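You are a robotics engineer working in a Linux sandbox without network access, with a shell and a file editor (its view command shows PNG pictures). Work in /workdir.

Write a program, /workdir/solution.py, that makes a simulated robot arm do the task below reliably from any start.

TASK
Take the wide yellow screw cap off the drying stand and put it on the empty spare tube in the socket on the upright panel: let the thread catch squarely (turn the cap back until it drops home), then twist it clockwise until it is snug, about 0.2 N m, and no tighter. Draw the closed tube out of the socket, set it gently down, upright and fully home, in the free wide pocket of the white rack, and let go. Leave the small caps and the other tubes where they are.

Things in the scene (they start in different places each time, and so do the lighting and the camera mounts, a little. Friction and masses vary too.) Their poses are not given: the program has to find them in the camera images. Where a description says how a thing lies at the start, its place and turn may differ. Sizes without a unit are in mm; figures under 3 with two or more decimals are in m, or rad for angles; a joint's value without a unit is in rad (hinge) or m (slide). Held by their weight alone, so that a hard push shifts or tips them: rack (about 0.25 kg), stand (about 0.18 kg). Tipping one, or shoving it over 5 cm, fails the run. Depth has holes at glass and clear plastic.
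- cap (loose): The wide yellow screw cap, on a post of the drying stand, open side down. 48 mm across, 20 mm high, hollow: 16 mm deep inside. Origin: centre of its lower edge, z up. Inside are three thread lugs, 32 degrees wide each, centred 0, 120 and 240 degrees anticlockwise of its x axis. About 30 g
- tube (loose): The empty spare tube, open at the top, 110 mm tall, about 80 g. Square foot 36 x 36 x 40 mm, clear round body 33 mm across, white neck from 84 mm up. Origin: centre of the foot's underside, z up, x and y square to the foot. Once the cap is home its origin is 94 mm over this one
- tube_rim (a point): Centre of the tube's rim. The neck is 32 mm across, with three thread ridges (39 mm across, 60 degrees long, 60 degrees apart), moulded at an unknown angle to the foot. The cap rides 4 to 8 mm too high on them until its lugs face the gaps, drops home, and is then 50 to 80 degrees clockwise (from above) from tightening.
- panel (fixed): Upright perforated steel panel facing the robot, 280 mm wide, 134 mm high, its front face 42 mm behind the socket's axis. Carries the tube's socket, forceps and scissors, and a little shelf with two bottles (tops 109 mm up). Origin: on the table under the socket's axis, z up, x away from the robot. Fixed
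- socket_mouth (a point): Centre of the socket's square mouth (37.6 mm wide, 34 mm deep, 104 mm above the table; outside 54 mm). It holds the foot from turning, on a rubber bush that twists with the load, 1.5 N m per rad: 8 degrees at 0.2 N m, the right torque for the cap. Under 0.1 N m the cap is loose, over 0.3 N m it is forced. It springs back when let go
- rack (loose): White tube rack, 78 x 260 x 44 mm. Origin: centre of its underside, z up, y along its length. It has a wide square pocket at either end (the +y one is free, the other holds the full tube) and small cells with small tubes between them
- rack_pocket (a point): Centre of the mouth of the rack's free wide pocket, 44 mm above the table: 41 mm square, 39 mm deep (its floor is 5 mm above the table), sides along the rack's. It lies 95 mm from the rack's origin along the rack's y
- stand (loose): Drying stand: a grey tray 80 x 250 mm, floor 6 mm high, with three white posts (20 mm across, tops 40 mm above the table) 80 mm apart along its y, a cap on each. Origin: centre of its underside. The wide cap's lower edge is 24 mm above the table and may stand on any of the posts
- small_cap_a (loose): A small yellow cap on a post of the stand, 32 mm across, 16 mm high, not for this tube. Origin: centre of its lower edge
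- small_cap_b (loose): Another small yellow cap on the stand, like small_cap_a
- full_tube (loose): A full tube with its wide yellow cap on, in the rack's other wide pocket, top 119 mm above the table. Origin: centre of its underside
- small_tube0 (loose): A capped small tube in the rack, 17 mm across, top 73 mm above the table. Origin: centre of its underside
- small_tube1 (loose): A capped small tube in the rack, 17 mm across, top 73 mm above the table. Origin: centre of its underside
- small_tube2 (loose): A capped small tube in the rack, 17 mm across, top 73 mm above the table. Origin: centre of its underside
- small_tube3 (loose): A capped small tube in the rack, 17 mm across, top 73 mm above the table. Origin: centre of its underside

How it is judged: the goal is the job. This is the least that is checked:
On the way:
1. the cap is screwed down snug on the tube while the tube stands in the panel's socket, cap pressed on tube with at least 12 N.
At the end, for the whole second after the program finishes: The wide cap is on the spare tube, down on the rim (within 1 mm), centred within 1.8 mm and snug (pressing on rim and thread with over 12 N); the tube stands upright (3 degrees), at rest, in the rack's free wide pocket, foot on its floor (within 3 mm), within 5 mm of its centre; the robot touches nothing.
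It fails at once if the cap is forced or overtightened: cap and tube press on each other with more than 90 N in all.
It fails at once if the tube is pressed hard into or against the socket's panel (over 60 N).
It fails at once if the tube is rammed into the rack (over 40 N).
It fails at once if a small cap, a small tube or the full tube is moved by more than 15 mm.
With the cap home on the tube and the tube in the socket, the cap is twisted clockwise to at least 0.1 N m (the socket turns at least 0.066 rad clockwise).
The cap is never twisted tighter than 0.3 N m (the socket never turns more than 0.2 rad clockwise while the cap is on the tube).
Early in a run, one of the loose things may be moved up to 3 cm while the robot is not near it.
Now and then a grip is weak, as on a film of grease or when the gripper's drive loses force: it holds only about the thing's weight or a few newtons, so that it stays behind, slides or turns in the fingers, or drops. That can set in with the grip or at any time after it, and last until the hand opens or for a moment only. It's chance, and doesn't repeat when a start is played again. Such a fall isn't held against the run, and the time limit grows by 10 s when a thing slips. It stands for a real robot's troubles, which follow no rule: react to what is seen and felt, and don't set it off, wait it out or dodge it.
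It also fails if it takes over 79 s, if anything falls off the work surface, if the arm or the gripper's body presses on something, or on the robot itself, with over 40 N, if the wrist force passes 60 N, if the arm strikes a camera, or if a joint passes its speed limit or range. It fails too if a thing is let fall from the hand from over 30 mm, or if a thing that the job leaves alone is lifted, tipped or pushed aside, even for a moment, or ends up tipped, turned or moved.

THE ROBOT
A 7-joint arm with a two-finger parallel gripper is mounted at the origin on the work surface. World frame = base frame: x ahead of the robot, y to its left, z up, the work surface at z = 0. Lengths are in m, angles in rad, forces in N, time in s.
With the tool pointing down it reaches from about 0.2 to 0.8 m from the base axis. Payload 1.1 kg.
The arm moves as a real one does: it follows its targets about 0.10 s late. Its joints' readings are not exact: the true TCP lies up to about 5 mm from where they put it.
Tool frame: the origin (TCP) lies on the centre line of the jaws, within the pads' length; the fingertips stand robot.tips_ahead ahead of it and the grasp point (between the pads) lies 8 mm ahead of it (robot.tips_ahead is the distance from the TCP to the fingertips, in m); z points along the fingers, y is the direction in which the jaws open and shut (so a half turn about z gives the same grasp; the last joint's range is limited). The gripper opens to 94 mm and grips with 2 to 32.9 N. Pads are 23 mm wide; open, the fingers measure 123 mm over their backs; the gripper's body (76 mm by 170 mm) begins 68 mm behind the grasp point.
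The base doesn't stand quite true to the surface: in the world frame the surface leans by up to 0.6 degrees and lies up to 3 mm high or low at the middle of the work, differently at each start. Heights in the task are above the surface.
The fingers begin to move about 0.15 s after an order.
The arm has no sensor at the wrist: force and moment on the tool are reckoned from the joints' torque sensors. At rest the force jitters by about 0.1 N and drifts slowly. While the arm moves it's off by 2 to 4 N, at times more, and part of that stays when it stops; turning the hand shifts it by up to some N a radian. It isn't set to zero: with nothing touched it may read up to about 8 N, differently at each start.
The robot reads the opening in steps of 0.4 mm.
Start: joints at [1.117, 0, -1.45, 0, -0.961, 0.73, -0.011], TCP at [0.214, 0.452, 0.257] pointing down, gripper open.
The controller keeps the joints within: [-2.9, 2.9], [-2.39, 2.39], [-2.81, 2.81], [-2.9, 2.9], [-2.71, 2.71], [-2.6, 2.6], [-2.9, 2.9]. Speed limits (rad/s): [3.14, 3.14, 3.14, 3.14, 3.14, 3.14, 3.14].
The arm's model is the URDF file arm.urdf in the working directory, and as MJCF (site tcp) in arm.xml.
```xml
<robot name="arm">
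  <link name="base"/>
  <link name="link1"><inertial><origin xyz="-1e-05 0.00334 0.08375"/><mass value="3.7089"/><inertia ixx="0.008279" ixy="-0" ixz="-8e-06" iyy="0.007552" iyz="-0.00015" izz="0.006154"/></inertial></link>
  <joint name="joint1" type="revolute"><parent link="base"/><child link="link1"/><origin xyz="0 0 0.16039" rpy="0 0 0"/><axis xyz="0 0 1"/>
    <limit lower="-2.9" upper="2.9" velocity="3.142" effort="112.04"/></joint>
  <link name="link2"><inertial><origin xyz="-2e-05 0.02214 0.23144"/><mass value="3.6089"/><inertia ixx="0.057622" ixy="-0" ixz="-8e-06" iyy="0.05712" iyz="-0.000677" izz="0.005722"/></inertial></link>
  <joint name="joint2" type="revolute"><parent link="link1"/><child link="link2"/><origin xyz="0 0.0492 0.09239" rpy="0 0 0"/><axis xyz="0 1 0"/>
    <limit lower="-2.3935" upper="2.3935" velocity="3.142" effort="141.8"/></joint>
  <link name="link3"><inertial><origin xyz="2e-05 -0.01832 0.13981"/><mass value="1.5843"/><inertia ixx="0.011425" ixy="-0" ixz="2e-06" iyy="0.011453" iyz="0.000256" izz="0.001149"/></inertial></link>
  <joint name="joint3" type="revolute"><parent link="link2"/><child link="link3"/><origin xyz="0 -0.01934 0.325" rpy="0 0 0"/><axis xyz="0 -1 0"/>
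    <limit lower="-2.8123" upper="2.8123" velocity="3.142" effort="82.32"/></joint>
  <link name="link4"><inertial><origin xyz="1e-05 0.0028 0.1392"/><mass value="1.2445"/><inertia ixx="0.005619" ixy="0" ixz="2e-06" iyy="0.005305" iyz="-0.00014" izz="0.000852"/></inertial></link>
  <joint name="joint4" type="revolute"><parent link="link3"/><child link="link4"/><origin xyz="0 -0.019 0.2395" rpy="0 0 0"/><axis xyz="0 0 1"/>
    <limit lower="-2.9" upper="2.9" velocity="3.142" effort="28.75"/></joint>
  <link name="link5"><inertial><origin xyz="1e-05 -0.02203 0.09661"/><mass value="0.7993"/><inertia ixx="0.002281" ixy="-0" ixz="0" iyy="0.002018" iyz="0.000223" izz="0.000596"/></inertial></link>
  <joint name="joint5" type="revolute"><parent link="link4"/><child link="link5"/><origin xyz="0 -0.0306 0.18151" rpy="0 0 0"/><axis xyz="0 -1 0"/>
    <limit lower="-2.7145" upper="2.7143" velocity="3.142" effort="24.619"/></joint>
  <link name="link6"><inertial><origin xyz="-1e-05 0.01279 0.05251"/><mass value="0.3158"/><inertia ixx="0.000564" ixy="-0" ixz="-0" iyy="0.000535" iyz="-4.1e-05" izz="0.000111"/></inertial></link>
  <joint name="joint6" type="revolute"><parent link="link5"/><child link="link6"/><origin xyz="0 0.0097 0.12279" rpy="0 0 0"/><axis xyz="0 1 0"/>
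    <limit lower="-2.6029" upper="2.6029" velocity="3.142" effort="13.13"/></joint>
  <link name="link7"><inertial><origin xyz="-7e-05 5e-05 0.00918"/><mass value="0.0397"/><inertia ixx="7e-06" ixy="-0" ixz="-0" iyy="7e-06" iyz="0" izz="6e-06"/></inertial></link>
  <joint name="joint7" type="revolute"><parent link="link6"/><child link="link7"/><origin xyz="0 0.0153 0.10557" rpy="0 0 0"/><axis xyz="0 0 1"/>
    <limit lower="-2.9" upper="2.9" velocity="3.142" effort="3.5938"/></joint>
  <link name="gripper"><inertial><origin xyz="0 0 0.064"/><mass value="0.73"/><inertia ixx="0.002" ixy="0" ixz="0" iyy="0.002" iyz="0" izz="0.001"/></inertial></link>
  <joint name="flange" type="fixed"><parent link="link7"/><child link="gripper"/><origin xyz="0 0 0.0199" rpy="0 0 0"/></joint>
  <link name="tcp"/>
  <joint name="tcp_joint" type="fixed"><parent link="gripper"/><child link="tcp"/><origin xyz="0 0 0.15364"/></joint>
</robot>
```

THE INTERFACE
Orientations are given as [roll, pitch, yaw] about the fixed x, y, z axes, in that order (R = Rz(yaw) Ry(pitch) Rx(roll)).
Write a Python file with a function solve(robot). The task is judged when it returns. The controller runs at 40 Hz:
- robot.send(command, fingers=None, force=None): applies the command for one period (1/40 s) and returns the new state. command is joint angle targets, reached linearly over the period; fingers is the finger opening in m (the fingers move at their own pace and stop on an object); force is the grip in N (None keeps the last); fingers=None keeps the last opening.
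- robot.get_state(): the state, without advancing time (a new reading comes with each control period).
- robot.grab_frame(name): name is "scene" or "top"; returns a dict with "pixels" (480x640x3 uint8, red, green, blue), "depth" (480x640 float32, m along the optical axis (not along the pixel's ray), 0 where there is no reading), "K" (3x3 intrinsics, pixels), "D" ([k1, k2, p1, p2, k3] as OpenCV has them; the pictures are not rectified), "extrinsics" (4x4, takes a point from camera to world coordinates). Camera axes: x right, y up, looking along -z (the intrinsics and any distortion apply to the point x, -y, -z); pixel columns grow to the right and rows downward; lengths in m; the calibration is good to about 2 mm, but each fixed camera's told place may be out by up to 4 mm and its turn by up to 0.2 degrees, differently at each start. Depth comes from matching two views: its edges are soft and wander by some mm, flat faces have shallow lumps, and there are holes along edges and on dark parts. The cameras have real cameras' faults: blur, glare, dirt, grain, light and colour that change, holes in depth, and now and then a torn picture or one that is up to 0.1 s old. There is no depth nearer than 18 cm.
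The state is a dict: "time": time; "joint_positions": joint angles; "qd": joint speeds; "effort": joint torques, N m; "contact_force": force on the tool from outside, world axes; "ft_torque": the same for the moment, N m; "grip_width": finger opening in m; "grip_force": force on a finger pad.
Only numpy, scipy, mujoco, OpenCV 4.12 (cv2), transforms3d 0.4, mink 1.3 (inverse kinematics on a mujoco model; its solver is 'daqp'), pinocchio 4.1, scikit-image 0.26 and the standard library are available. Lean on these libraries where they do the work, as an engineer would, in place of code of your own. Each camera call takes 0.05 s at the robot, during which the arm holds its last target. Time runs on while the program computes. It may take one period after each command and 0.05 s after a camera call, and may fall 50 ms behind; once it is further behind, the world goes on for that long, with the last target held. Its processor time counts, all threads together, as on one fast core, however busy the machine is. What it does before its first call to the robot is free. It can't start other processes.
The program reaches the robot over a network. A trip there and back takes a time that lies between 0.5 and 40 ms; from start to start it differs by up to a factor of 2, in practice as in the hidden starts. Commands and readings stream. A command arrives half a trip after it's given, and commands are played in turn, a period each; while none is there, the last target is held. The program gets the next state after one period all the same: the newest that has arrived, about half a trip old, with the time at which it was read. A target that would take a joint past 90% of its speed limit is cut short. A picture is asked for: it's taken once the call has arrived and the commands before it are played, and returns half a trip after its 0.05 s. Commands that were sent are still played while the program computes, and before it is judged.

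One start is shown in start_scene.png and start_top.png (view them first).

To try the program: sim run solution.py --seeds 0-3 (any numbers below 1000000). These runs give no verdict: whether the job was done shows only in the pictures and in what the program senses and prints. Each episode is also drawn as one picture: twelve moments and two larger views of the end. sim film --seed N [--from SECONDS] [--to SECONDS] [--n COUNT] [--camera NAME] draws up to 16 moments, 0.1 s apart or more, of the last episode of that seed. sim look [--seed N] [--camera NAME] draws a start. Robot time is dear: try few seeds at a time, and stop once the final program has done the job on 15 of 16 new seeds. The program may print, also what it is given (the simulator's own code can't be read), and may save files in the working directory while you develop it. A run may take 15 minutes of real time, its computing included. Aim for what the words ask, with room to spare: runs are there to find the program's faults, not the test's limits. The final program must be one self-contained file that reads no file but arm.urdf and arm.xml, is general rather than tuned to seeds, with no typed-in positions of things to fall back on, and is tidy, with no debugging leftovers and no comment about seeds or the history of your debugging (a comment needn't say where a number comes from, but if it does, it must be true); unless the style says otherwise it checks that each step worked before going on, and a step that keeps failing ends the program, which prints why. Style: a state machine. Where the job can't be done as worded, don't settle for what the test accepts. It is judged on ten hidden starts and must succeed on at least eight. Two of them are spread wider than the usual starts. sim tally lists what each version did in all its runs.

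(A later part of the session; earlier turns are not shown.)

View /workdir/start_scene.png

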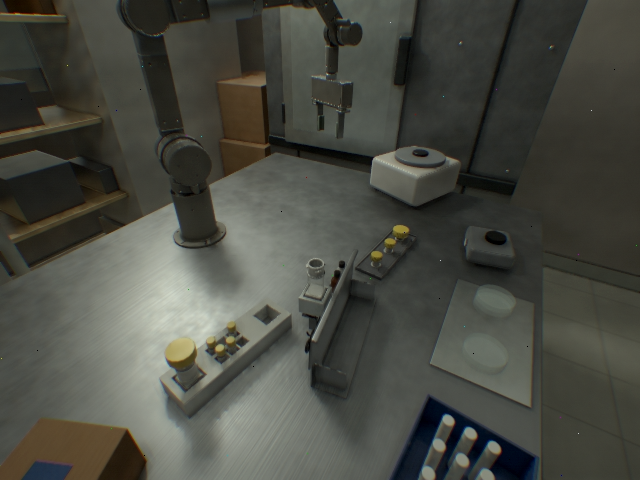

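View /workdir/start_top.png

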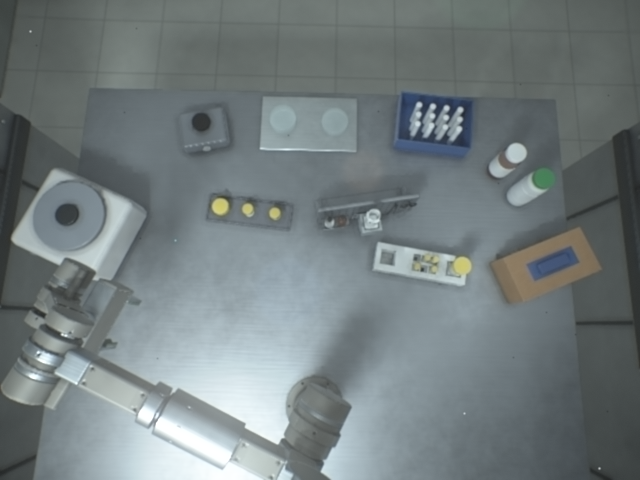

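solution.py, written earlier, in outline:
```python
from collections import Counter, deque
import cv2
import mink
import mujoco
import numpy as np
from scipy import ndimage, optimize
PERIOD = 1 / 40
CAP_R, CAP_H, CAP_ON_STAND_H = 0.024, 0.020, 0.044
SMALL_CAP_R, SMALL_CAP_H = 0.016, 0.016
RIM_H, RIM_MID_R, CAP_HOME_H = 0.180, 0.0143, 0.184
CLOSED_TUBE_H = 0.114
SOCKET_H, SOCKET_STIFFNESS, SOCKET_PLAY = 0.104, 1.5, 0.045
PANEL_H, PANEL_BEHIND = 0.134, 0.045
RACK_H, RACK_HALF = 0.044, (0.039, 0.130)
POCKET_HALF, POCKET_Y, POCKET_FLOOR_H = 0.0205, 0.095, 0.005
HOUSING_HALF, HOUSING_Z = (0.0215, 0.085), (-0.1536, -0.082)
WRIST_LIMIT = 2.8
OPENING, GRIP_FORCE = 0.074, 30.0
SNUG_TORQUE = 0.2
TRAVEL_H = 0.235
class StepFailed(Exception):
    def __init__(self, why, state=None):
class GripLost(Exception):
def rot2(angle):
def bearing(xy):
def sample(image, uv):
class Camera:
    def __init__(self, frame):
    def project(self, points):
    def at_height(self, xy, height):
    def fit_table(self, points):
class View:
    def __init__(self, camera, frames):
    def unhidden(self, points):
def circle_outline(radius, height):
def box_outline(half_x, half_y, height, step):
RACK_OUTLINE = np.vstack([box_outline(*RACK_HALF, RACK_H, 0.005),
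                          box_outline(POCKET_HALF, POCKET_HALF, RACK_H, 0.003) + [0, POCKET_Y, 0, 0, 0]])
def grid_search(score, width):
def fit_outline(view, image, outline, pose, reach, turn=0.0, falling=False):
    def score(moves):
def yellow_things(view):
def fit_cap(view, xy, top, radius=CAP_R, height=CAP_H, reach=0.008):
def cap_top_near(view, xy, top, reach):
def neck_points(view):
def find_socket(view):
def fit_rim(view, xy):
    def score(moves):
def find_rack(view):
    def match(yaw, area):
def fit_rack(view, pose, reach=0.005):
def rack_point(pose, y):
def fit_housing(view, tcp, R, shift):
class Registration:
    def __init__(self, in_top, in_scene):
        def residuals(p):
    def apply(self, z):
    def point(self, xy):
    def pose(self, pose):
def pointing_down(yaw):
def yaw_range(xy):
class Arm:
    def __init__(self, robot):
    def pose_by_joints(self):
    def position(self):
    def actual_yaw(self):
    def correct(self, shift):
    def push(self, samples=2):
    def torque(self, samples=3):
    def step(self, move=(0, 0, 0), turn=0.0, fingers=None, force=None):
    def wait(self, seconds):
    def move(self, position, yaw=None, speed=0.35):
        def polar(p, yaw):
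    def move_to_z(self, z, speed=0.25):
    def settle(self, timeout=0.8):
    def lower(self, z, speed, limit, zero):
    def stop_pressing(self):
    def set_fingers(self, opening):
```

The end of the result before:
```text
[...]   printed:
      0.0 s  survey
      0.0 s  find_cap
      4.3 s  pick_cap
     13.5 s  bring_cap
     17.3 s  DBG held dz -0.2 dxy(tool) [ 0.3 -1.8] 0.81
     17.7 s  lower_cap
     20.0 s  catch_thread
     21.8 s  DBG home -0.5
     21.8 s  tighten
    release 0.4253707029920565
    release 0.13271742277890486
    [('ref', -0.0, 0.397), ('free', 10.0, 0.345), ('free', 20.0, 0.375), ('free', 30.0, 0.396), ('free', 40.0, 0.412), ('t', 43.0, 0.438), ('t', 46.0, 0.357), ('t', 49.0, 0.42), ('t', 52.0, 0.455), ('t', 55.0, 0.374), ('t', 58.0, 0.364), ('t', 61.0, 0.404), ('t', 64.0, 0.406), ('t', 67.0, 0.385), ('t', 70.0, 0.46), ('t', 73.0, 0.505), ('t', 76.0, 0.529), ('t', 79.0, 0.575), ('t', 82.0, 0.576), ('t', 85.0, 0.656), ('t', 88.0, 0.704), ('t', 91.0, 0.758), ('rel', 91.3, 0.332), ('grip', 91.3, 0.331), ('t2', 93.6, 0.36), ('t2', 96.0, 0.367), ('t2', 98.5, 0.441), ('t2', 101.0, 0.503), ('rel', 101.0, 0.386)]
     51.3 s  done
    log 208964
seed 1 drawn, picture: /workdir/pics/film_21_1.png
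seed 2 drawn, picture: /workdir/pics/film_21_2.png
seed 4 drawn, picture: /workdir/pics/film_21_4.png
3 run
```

```bash
cd /workdir; cat > t7.py <<'E'
import pickle,glob
from solution import *
rows=[]
for f,idx in (('211331',(0,4,7,9,10,11,12,13,18)),('208292',(0,2,3,4,6,8,9,10,26)),('208964',(0,12,14,16,18,20,21,22,27))):
    cam,(u,v),rim,yaw,rec=pickle.load(open(f'data/tw_{f}.pkl','rb'));row=[];row2=[]
    g=np.stack(np.meshgrid(np.linspace(-.045,.045,210),np.linspace(.045,-.045,210)),-1)@rot2(yaw).T+rim
    uv=cam.project(cam.at_height(g,.104))-[u-50,v-50]
    for i in idx:
        im=np.mean(rec[i]['rgb'],0).astype(np.uint8)[...,::-1]
        a=cv2.resize(im[5:75,25:75],(210,294),interpolation=cv2.INTER_CUBIC);cv2.putText(a,'%d %s %.2f'%(np.degrees(rec[0]['yaw']-rec[i]['yaw']),rec[i]['tag'],rec[i]['mz']),(2,15),0,.5,(0,0,255),2)
        row.append(np.vstack([a,sample(np.ascontiguousarray(im),uv)]))
    rows.append(np.hstack(row))
cv2.imwrite('a.png',np.vstack(rows))
E
python t7.py
```

View /workdir/a.png

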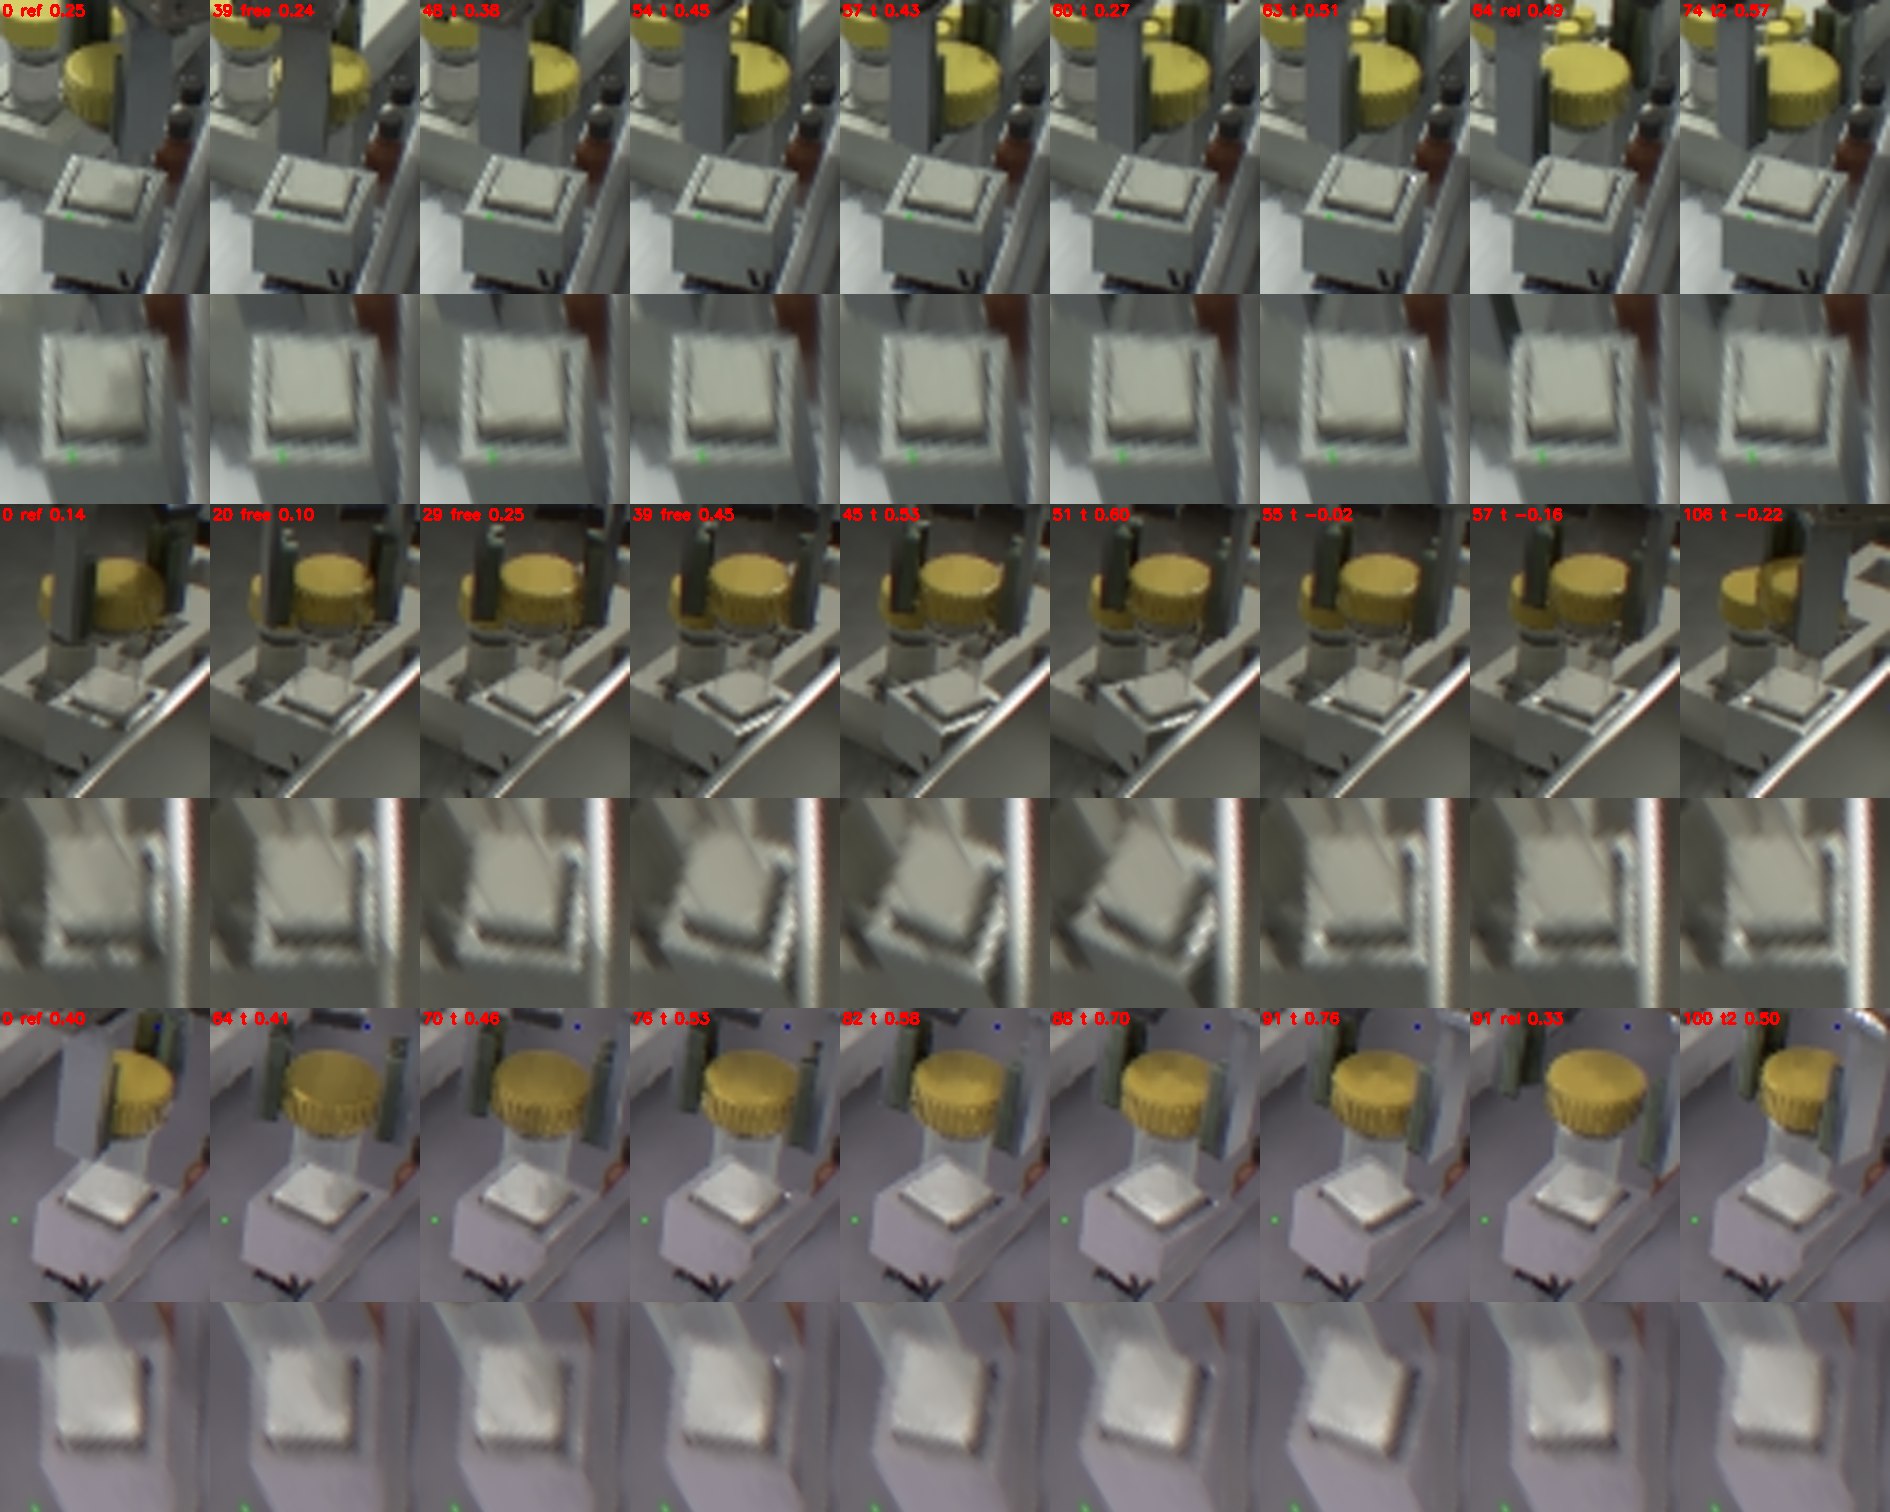

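```bash
cd /workdir; cat > t8.py <<'E'
import pickle,glob,time
from solution import *
np.set_printoptions(precision=1,suppress=True,linewidth=250)
ANG=np.radians(np.arange(-8,30.1,1.))
def gauge(cam,rim,yaw,bands,org):
    G=[]
    for h,lo,hi,L in bands:
        d,t=np.meshgrid(np.arange(lo,hi+1e-6,.001),np.arange(-L,L+1e-6,.001),indexing='ij')
        xy=np.array([[np.dstack([d,t])@rot2(yaw-a+k*np.pi/2).T for k in range(4)] for a in ANG])
        P=cam.at_height(rim+xy,h)
        k=(PANEL_H+.003-h)/(cam.origin[2]-P[...,2]);Q=P[...,:2]+k[...,None]*(cam.origin[:2]-P[...,:2])
        vis=(Q-rim)@[np.cos(yaw),np.sin(yaw)]<.038
        vis=vis[8:22].all(0)
        G.append((cam.project(P)-org,vis[:,1:]&vis[:,:-1]))
    return G
def peak(s):
    i=np.clip(s.argmax(),1,len(s)-2);return np.degrees(ANG[i])+.5*(s[i-1]-s[i+1])/(s[i-1]-2*s[i]+s[i+1])
def meas(G,im):
    out=[]
    g=cv2.GaussianBlur(np.log(im.mean(-1).astype(np.float32)+10),(0,0),.6)
    for uv,vis in G:
        I=sample(g,uv.reshape(len(ANG),-1,2)).reshape(uv.shape[:-1]);D=np.diff(I,axis=2)*vis
        D=np.tanh(D/(2*np.sqrt((D**2).mean())))
        out.append((D.sum(-1)**2).sum(-1))
    return out
for f in sorted(glob.glob('data/tw_*')):
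    cam,(u,v),rim,yaw,rec=pickle.load(open(f,'rb'))
    G=gauge(cam,rim,yaw,[(.104,.023,.031,.023),(.107,.011,.023,.015)],[u-50,v-50]);print(f,[g[1].mean((1,2)) for g in G])
    for r in rec:
        t=time.process_time();M=[meas(G,im) for im in r['rgb']];t=time.process_time()-t
        print('%5s %5.1f %6.3f'%(r['tag'],np.degrees(rec[0]['yaw']-r['yaw']),r['mz']),'sock',np.array([peak(m[0].sum(1)) for m in M]),'foot',np.array([peak(m[1].sum(1)) for m in M]),'both',np.array([peak(m[0].sum(1)+m[1].sum(1)) for m in M]),'sides',np.array([peak(M[0][b][:,k]) for b in (0,1) for k in range(4)]))
    print(t)
E
python t8.py 2>/dev/null
```

```text
data/tw_208292.pkl [array([0. , 0.7, 1. , 0.9]), array([0.5, 1. , 1. , 1. ])]
  ref   0.0  0.144 sock [2.9 2.7 2.8] foot [1. 1. 1.] both [2.4 2.3 2.3] sides [ nan  5.5  2.1  3.4  7.3 31.   4.3 -2.4]
 free  10.0  0.087 sock [2.9 2.7 2.7] foot [0.6 0.9 0.9] both [2.2 2.1 2.1] sides [ nan  4.4  2.2  3.4  6.8 32.3  4.3 -2.6]
 free  20.0  0.099 sock [3.  3.1 3. ] foot [1.2 1.2 1.2] both [2.4 2.5 2.5] sides [ nan  6.9  2.3  1.6  0.2  4.2  5.9 -1.1]
 free  30.0  0.250 sock [9.4 9.5 9.4] foot [9.3 9.4 9.3] both [9.4 9.5 9.4] sides [ nan 11.5  9.   9.8  5.3  7.4 12.6  8.4]
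 free  40.0  0.447 sock [14.4 14.3 14.4] foot [17.1 17.1 17.1] both [15.3 15.3 15.3] sides [ nan 13.3 13.3 17.3 14.7  4.  20.3 17.4]
    t  43.0  0.444 sock [17.2 17.2 17.1] foot [19.3 19.2 19.3] both [18. 18. 18.] sides [ nan 15.5 14.1 19.1 17.6  7.1 22.6 18.8]
    t  46.0  0.526 sock [20.7 20.9 20.9] foot [22.4 22.4 22.4] both [21.5 21.6 21.6] sides [ nan 18.6 21.7 22.1 18.3 13.6 25.2 23.7]
    t  49.0  0.595 sock [23.4 23.4 23.3] foot [26.5 26.9 26.9] both [24.3 24.4 24.4] sides [ nan 21.1 23.  25.5 21.5 -0.8 27.3 29.2]
    t  52.0  0.599 sock [28.1 28.  28. ] foot [29.7 29.7 29.7] both [29.  28.9 29. ] sides [ nan 23.4 29.2 28.3 25.   1.2 35.3 30.3]
    t  55.1 -0.018 sock [1.4 1.5 1.4] foot [-1.2 -1.2 -1.2] both [0.8 0.9 0.9] sides [ nan  6.2  1.3  0.7 11.1 31.2  3.7 -3.2]
    t  58.0 -0.158 sock [1.9 1.9 1.9] foot [-1.  -1.1 -1. ] both [1.1 1.1 1.1] sides [ nan  6.7  1.4  1.  15.9  5.9  3.4 -3.2]
    t  61.0 -0.041 sock [1.8 1.7 1.8] foot [-0.7 -0.8 -0.7] both [1.1 1.1 1.1] sides [ nan  7.1  1.3  0.8 11.3  7.8  3.5 -3.4]
    t  64.0 -0.047 sock [1.7 1.6 1.7] foot [-0.8 -0.9 -0.8] both [1.1 1.  1.1] sides [ nan  7.1  1.2  0.8 11.4  7.8  3.5 -3.4]
    t  67.0 -0.117 sock [1.8 1.7 1.8] foot [-0.8 -0.7 -0.8] both [1.1 1.1 1.1] sides [ nan  6.8  1.4  1.  11.5  5.9  3.5 -3.1]
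    t  70.0 -0.091 sock [1.9 1.8 1.8] foot [-0.8 -0.8 -0.8] both [1.2 1.1 1.1] sides [ nan  6.7  1.4  1.  11.5  5.9  3.5 -3.1]
    t  73.0 -0.019 sock [1.8 1.8 1.8] foot [-0.8 -0.8 -0.9] both [1.1 1.1 1.1] sides [ nan  6.7  1.4  0.9 11.4  5.9  3.5 -3.1]
    t  76.1 -0.065 sock [1.5 1.6 1.4] foot [-1.2 -0.8 -0.9] both [0.9 1.  0.9] sides [ nan  6.6  1.2  0.7 11.6  4.2  3.5 -3.3]
    t  79.1 -0.115 sock [1.6 1.5 1.6] foot [-0.7 -0.9 -0.7] both [1.  0.9 1. ] sides [ nan  6.6  1.3  1.  10.6  4.1  3.3 -2.8]
    t  82.1 -0.147 sock [1.6 1.6 1.6] foot [-0.9 -0.8 -0.8] both [1. 1. 1.] sides [ nan  6.5  1.3  1.  10.7  4.1  3.6 -2.9]
    t  85.0 -0.013 sock [1.9 1.7 1.7] foot [-0.9 -1.  -1. ] both [1.1 1.  1. ] sides [ nan  6.8  1.4  1.  10.9 31.   3.6 -3.1]
    t  88.0 -0.067 sock [1.9 1.8 1.8] foot [-0.8 -0.9 -0.9] both [1.1 1.1 1.1] sides [ nan  7.   1.4  1.  10.5  7.8  3.5 -3.3]
    t  91.0 -0.088 sock [1.8 1.8 1.8] foot [-0.9 -0.9 -0.9] both [1.1 1.  1.1] sides [ nan  7.1  1.4  0.9 10.4  7.8  3.6 -3.3]
    t  94.0 -0.049 sock [1.8 1.7 1.7] foot [-1.1 -1.1 -1.1] both [1. 1. 1.] sides [ nan  7.1  1.3  0.9 10.5  7.8  3.4 -3.4]
    t  97.0 -0.151 sock [1.7 1.8 1.7] foot [-1.2 -1.2 -1.3] both [1. 1. 1.] sides [ nan  7.1  1.3  0.8 10.5  7.8  3.3 -4.8]
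    t 100.0 -0.125 sock [1.6 1.8 1.7] foot [-2.1 -1.7 -1.8] both [0.8 0.9 0.8] sides [ nan  6.6  1.4  0.5 10.4 30.6  3.3 -5.5]
    t 103.0 -0.185 sock [1.8 1.8 1.8] foot [-2.  -1.9 -2. ] both [0.9 1.  0.9] sides [ nan  7.1  1.3  0.4 10.5  7.8  3.3 -6.2]
    t 106.1 -0.225 sock [1.7 1.6 1.6] foot [-1.  -1.1 -0.9] both [1.1 1.  1. ] sides [ nan  6.5  1.5  0.6 10.3 31.   3.9 -3.4]
  rel 106.1 -0.168 sock [2.  2.1 2.1] foot [-2.3 -2.3 -2.2] both [0.9 0.9 0.9] sides [ nan  6.9  1.6  0.7  9.9 30.9  1.2 -3.4]
 grip 106.1 -0.190 sock [1.8 1.8 1.8] foot [-1.4 -1.4 -1.4] both [1. 1. 1.] sides [ nan  6.6  1.4  0.5 10.  31.4  3.5 -6. ]
   t2 108.6 -0.136 sock [2.1 2.3 2.2] foot [-1.4 -1.4 -1.4] both [1.2 1.2 1.2] sides [ nan  6.7  1.6  0.6  9.9 31.5  3.5 -6.2]
   t2 111.1 -0.132 sock [2.1 2.4 2.1] foot [-1.6 -1.7 -1.5] both [1.1 1.3 1.1] sides [ nan  6.4  1.7  0.5 10.2 31.5  3.  -6.2]
   t2 113.5 -0.110 sock [1.9 1.9 1.7] foot [-2.5 -2.5 -2.5] both [1.  1.  0.9] sides [ nan  6.7  1.5 -0.5 10.2  5.8  2.8 -6.3]
   t2 116.0 -0.126 sock [2.1 2.1 2.1] foot [-1. -1. -1.] both [1.4 1.3 1.4] sides [ nan  6.6  1.8 -0.7 10.   4.2  4.  -6. ]
  rel 116.0 -0.125 sock [3.1 3.1 3.1] foot [-3.2 -3.2 -3.2] both [0.9 0.9 0.9] sides [ nan  6.4  2.4 -4.8  9.9 31.  -2.6 -5.8]
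0.011201355000000301
data/tw_208964.pkl [array([0. , 0.9, 1. , 1. ]), array([1., 1., 1., 1.])]
  ref   0.0  0.397 sock [-2. -2. -2.] foot [-1.1 -1.1 -1.1] both [-1.7 -1.7 -1.7] sides [ nan -6.  -0.7  1.9 -1.2 -1.5 -6.6 -0.6]
 free  10.0  0.345 sock [1.4 1.3 1.3] foot [ 0.   0.1 -0. ] both [0.9 0.9 0.9] sides [ nan -2.4  3.9  1.7  0.2 -0.5 -0.1  0.3]
 free  20.0  0.375 sock [0.4 0.3 0.3] foot [-0.2 -0.2 -0.2] both [0.2 0.2 0.2] sides [ nan -1.8  1.3  1.6 -0.2 -0.5 -6.1  0.6]
 free  30.0  0.396 sock [0.2 0.2 0.3] foot [0.1 0.2 0.1] both [0.2 0.2 0.2] sides [ nan -2.   1.2 -1.4  0.6 -1.6 -6.8  0.6]
 free  40.0  0.412 sock [ 0. -0.  0.] foot [0.6 0.6 0.8] both [0.2 0.1 0.2] sides [ nan -2.4  1.1  1.8  1.2 -2.9 -0.2  0.9]
    t  43.0  0.438 sock [-0. -0.  0.] foot [0.6 0.7 0.6] both [0.1 0.2 0.2] sides [ nan -2.4  1.   1.2  1.2 -3.1 -6.7  0.9]
    t  46.0  0.357 sock [0.  0.1 0. ] foot [0.8 0.8 0.8] both [0.2 0.3 0.3] sides [ nan -2.3  1.   1.2  1.5 -2.6 -6.9  1. ]
    t  49.0  0.420 sock [-0.3 -0.2 -0.2] foot [0.6 0.5 0.5] both [-0. -0. -0.] sides [ nan -2.5  0.7 -1.1  0.6 -3.3 -0.2  2.7]
    t  52.0  0.455 sock [-0.4 -0.4 -0.4] foot [0.6 0.6 0.6] both [-0.2 -0.2 -0.1] sides [ nan -2.9  0.4  1.8  0.5 -4.5  1.5  2.6]
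    t  55.0  0.374 sock [-0.5 -0.5 -0.6] foot [0.6 0.6 0.6] both [-0.2 -0.2 -0.2] sides [ nan -2.6  0.3  1.2  0.6 -3.7  0.7  2.6]
    t  58.0  0.364 sock [-0.8 -0.7 -0.7] foot [0.3 0.2 0.2] both [-0.5 -0.5 -0.5] sides [ nan -2.9  0.  -1.6 -0.1 -4.   3.6  1.2]
    t  61.0  0.404 sock [-0.5 -0.6 -0.5] foot [-0.1  0.1 -0.1] both [-0.4 -0.5 -0.4] sides [ nan -3.3  0.4  1.  -0.4 -4.7  2.4  1.1]
    t  64.0  0.406 sock [-0.2 -0.2 -0.1] foot [-0.3 -0.2 -0.1] both [-0.2 -0.2 -0.1] sides [ nan -2.9  0.5  1.  -0.4 -4.9  2.1  1. ]
    t  67.0  0.385 sock [0.5 0.6 0.6] foot [-0.  -0.1 -0.1] both [0.4 0.4 0.4] sides [ nan -2.3  1.3  1.6 -0.6 -2.2  5.1  0.7]
    t  70.0  0.460 sock [1.6 1.8 1.8] foot [1.  1.1 1.1] both [1.4 1.6 1.6] sides [ nan -0.   2.4  1.9  1.7 32.3  4.3  0.8]
    t  73.0  0.505 sock [2.8 2.7 2.7] foot [4.3 4.4 4.4] both [3. 3. 3.] sides [ nan  2.1  3.   2.1  4.3 33.2  6.2  3.1]
    t  76.0  0.529 sock [5.2 5.1 5.2] foot [7.9 7.8 7.8] both [5.9 5.8 5.9] sides [ nan  6.6  4.4  5.3  6.6  6.2 11.1  9.6]
    t  79.0  0.575 sock [6.2 6.2 6.2] foot [9.1 9.1 9.1] both [7.2 7.3 7.3] sides [ nan  5.4  7.1  5.4  7.  36.  13.3 11.9]
    t  82.0  0.576 sock [7.3 7.3 7.4] foot [11.2 11.2 11.2] both [8.7 8.8 8.8] sides [ nan  6.7  8.5 -4.   9.6 34.9 15.3 13.6]
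    t  85.0  0.656 sock [10.3 10.3 10.5] foot [12.5 12.5 12.4] both [11.6 11.6 11.7] sides [ nan  8.2 13.8  2.7 10.5 34.9 13.5 17. ]
    t  88.0  0.704 sock [12.1 12.2 12. ] foot [13. 13. 13.] both [12.5 12.6 12.4] sides [ nan  9.1 16.6  5.6 11.  40.1 -8.3 17.7]
    t  91.0  0.758 sock [16.7 16.7 16.7] foot [16.2 16.1 16.5] both [16.6 16.6 16.6] sides [ nan 11.7 19.3  5.9 13.4 -6.7 20.  21.8]
  rel  91.3  0.332 sock [-0.9 -0.9 -0.8] foot [-0.9 -0.8 -0.9] both [-0.9 -0.9 -0.8] sides [ nan -2.4 -0.4 -6.7 -1.4 30.3  1.8 -1.2]
 grip  91.3  0.331 sock [-0.8 -0.8 -0.9] foot [-1.6 -1.6 -1.6] both [-1. -1. -1.] sides [ nan -2.6 -0.2 -1.8 -4.5 30.9  1.3 -1. ]
   t2  93.6  0.360 sock [-0.3  0.1 -0.1] foot [-1.1 -0.4 -0.2] both [-0.4 -0.1 -0.1] sides [ nan -1.6  0.3 -3.7 -5.5 29.9  8.   0.5]
   t2  96.0  0.367 sock [1.8 1.7 1.8] foot [1.4 1.4 1.4] both [1.7 1.7 1.7] sides [ nan  0.1  2.5  1.6  0.8 30.4 14.1  2.6]
   t2  98.5  0.441 sock [3.2 3.1 3.2] foot [3.8 3.9 4.1] both [3.3 3.3 3.3] sides [ nan  1.8  3.8 -2.   2.8  4.7  8.1  3.4]
   t2 101.0  0.503 sock [4.5 4.6 4.6] foot [6.5 6.4 6.4] both [5. 5. 5.] sides [ nan  3.3  5.1 -1.8  3.7  6.6 12.8  7.8]
  rel 101.1  0.386 sock [-0.8 -0.7 -0.7] foot [-1.3 -1.2 -1.2] both [-0.9 -0.9 -0.9] sides [ nan -3.1  0.2 -6.7 -1.4 29.9  0.8 -1.6]
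0.012185235000000016
data/tw_211331.pkl [array([0.9, 1. , 1. , 1. ]), array([1., 1., 1., 1.])]
  ref   0.0  0.247 sock [0.7 0.7 0.7] foot [-1.1 -1.1 -1.2] both [0.1 0.1 0.1] sides [ 2.   1.  -0.2  2.7 -2.3  0.6 -0.2 -0.3]
 free   9.8  0.212 sock [1.3 1.2 1.2] foot [-0.5 -0.6 -0.6] both [0.8 0.7 0.7] sides [ 2.5  1.8  0.5  3.7 -1.4  0.6  0.5 -1.2]
 free  19.8  0.189 sock [1.4 1.4 1.5] foot [-0.6 -0.6 -0.6] both [0.8 0.8 0.9] sides [ 2.7  2.3  0.5  2.  -1.1  0.7  0.5 -1.7]
 free  29.8  0.210 sock [1.6 1.5 1.5] foot [-0.9 -0.9 -0.9] both [0.9 0.8 0.8] sides [ 3.4  1.6  0.6  1.6 -1.3  0.1  0.3 -1.9]
 free  39.8  0.240 sock [1.6 1.6 1.6] foot [-0.7 -0.7 -0.7] both [1.  0.9 1. ] sides [ 3.2  1.9  0.4  1.3 -1.2  0.6  0.2 -0.9]
    t  42.8  0.259 sock [1.6 1.6 1.6] foot [-0.2 -0.3 -0.3] both [1.1 1.  1. ] sides [ 3.2  2.1  0.4  1.2 -0.4  0.8  0.1 -0.6]
    t  45.8  0.293 sock [1.6 1.5 1.5] foot [-0.1 -0.1 -0.1] both [1.1 1.1 1. ] sides [ 2.9  2.1  0.5  1.1 -0.4  0.8  0.1 -0.1]
    t  48.8  0.376 sock [1.6 1.6 1.6] foot [-0.1 -0.1 -0.1] both [1.1 1.1 1.1] sides [ 2.8  2.3  0.3  1.1 -0.4  0.9 -0.   0. ]
    t  51.8  0.392 sock [1.7 1.6 1.7] foot [0. 0. 0.] both [1.2 1.2 1.2] sides [ 2.8  2.2  0.6  1.3 -0.1  0.8 -0.   0.1]
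    t  54.8  0.449 sock [1.6 1.6 1.6] foot [0.1 0.1 0.1] both [1.2 1.2 1.2] sides [ 2.8  2.1  0.5  1.2 -0.1  0.8 -0.1  0.3]
    t  57.8  0.427 sock [1.7 1.6 1.6] foot [0.2 0.2 0.2] both [1.2 1.2 1.2] sides [ 2.9  2.3  0.4  1.2 -0.1  0.9 -0.1  0.5]
    t  60.8  0.273 sock [1.6 1.6 1.6] foot [0.1 0.2 0.1] both [1.2 1.2 1.2] sides [ 2.8  2.1  0.2  1.2 -0.2  0.9 -0.3  1.6]
    t  63.9  0.508 sock [2.2 2.2 2.2] foot [0.5 0.5 0.5] both [1.7 1.7 1.7] sides [ 3.3  2.7  1.1  2.1 -0.4  1.1  0.4  2.3]
  rel  64.0  0.489 sock [1.5 1.5 1.4] foot [-0.8 -0.8 -0.8] both [0.7 0.7 0.7] sides [ 2.5 -0.9  1.3  0.8 -1.6  0.9 -0.5 -0.2]
 grip  64.0  0.494 sock [0.9 0.9 0.9] foot [-0.8 -0.8 -0.8] both [0.4 0.4 0.4] sides [ 2.4  0.6 -0.3  0.8 -1.7  0.9 -0.2 -0.2]
   t2  66.5  0.533 sock [1.1 1.1 1.1] foot [0.4 0.4 0.4] both [0.9 0.9 0.9] sides [ 2.5  1.6  0.2  0.9 -0.1  1.2  0.3  1.7]
   t2  69.0  0.552 sock [1.9 1.9 1.9] foot [2.1 2.1 2.1] both [1.9 1.9 1.9] sides [3.2 2.  1.  1.4 2.3 1.4 0.7 2.8]
   t2  71.6  0.570 sock [2.9 2.9 2.9] foot [2.9 3.  2.8] both [2.9 2.9 2.9] sides [4.2 3.6 1.9 2.8 3.2 2.7 1.3 4.3]
   t2  74.1  0.573 sock [4.8 4.1 4.1] foot [5.  4.5 4.6] both [4.8 4.2 4.2] sides [6.  5.2 3.2 4.2 5.3 5.1 2.2 5.8]
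  rel  74.1  0.473 sock [1.1 1.  1. ] foot [0.7 0.7 0.7] both [1.  0.9 0.9] sides [ 2.4  1.9 -0.1  0.7 -0.1  1.1  1.1  1.9]
0.011422324999999844
```

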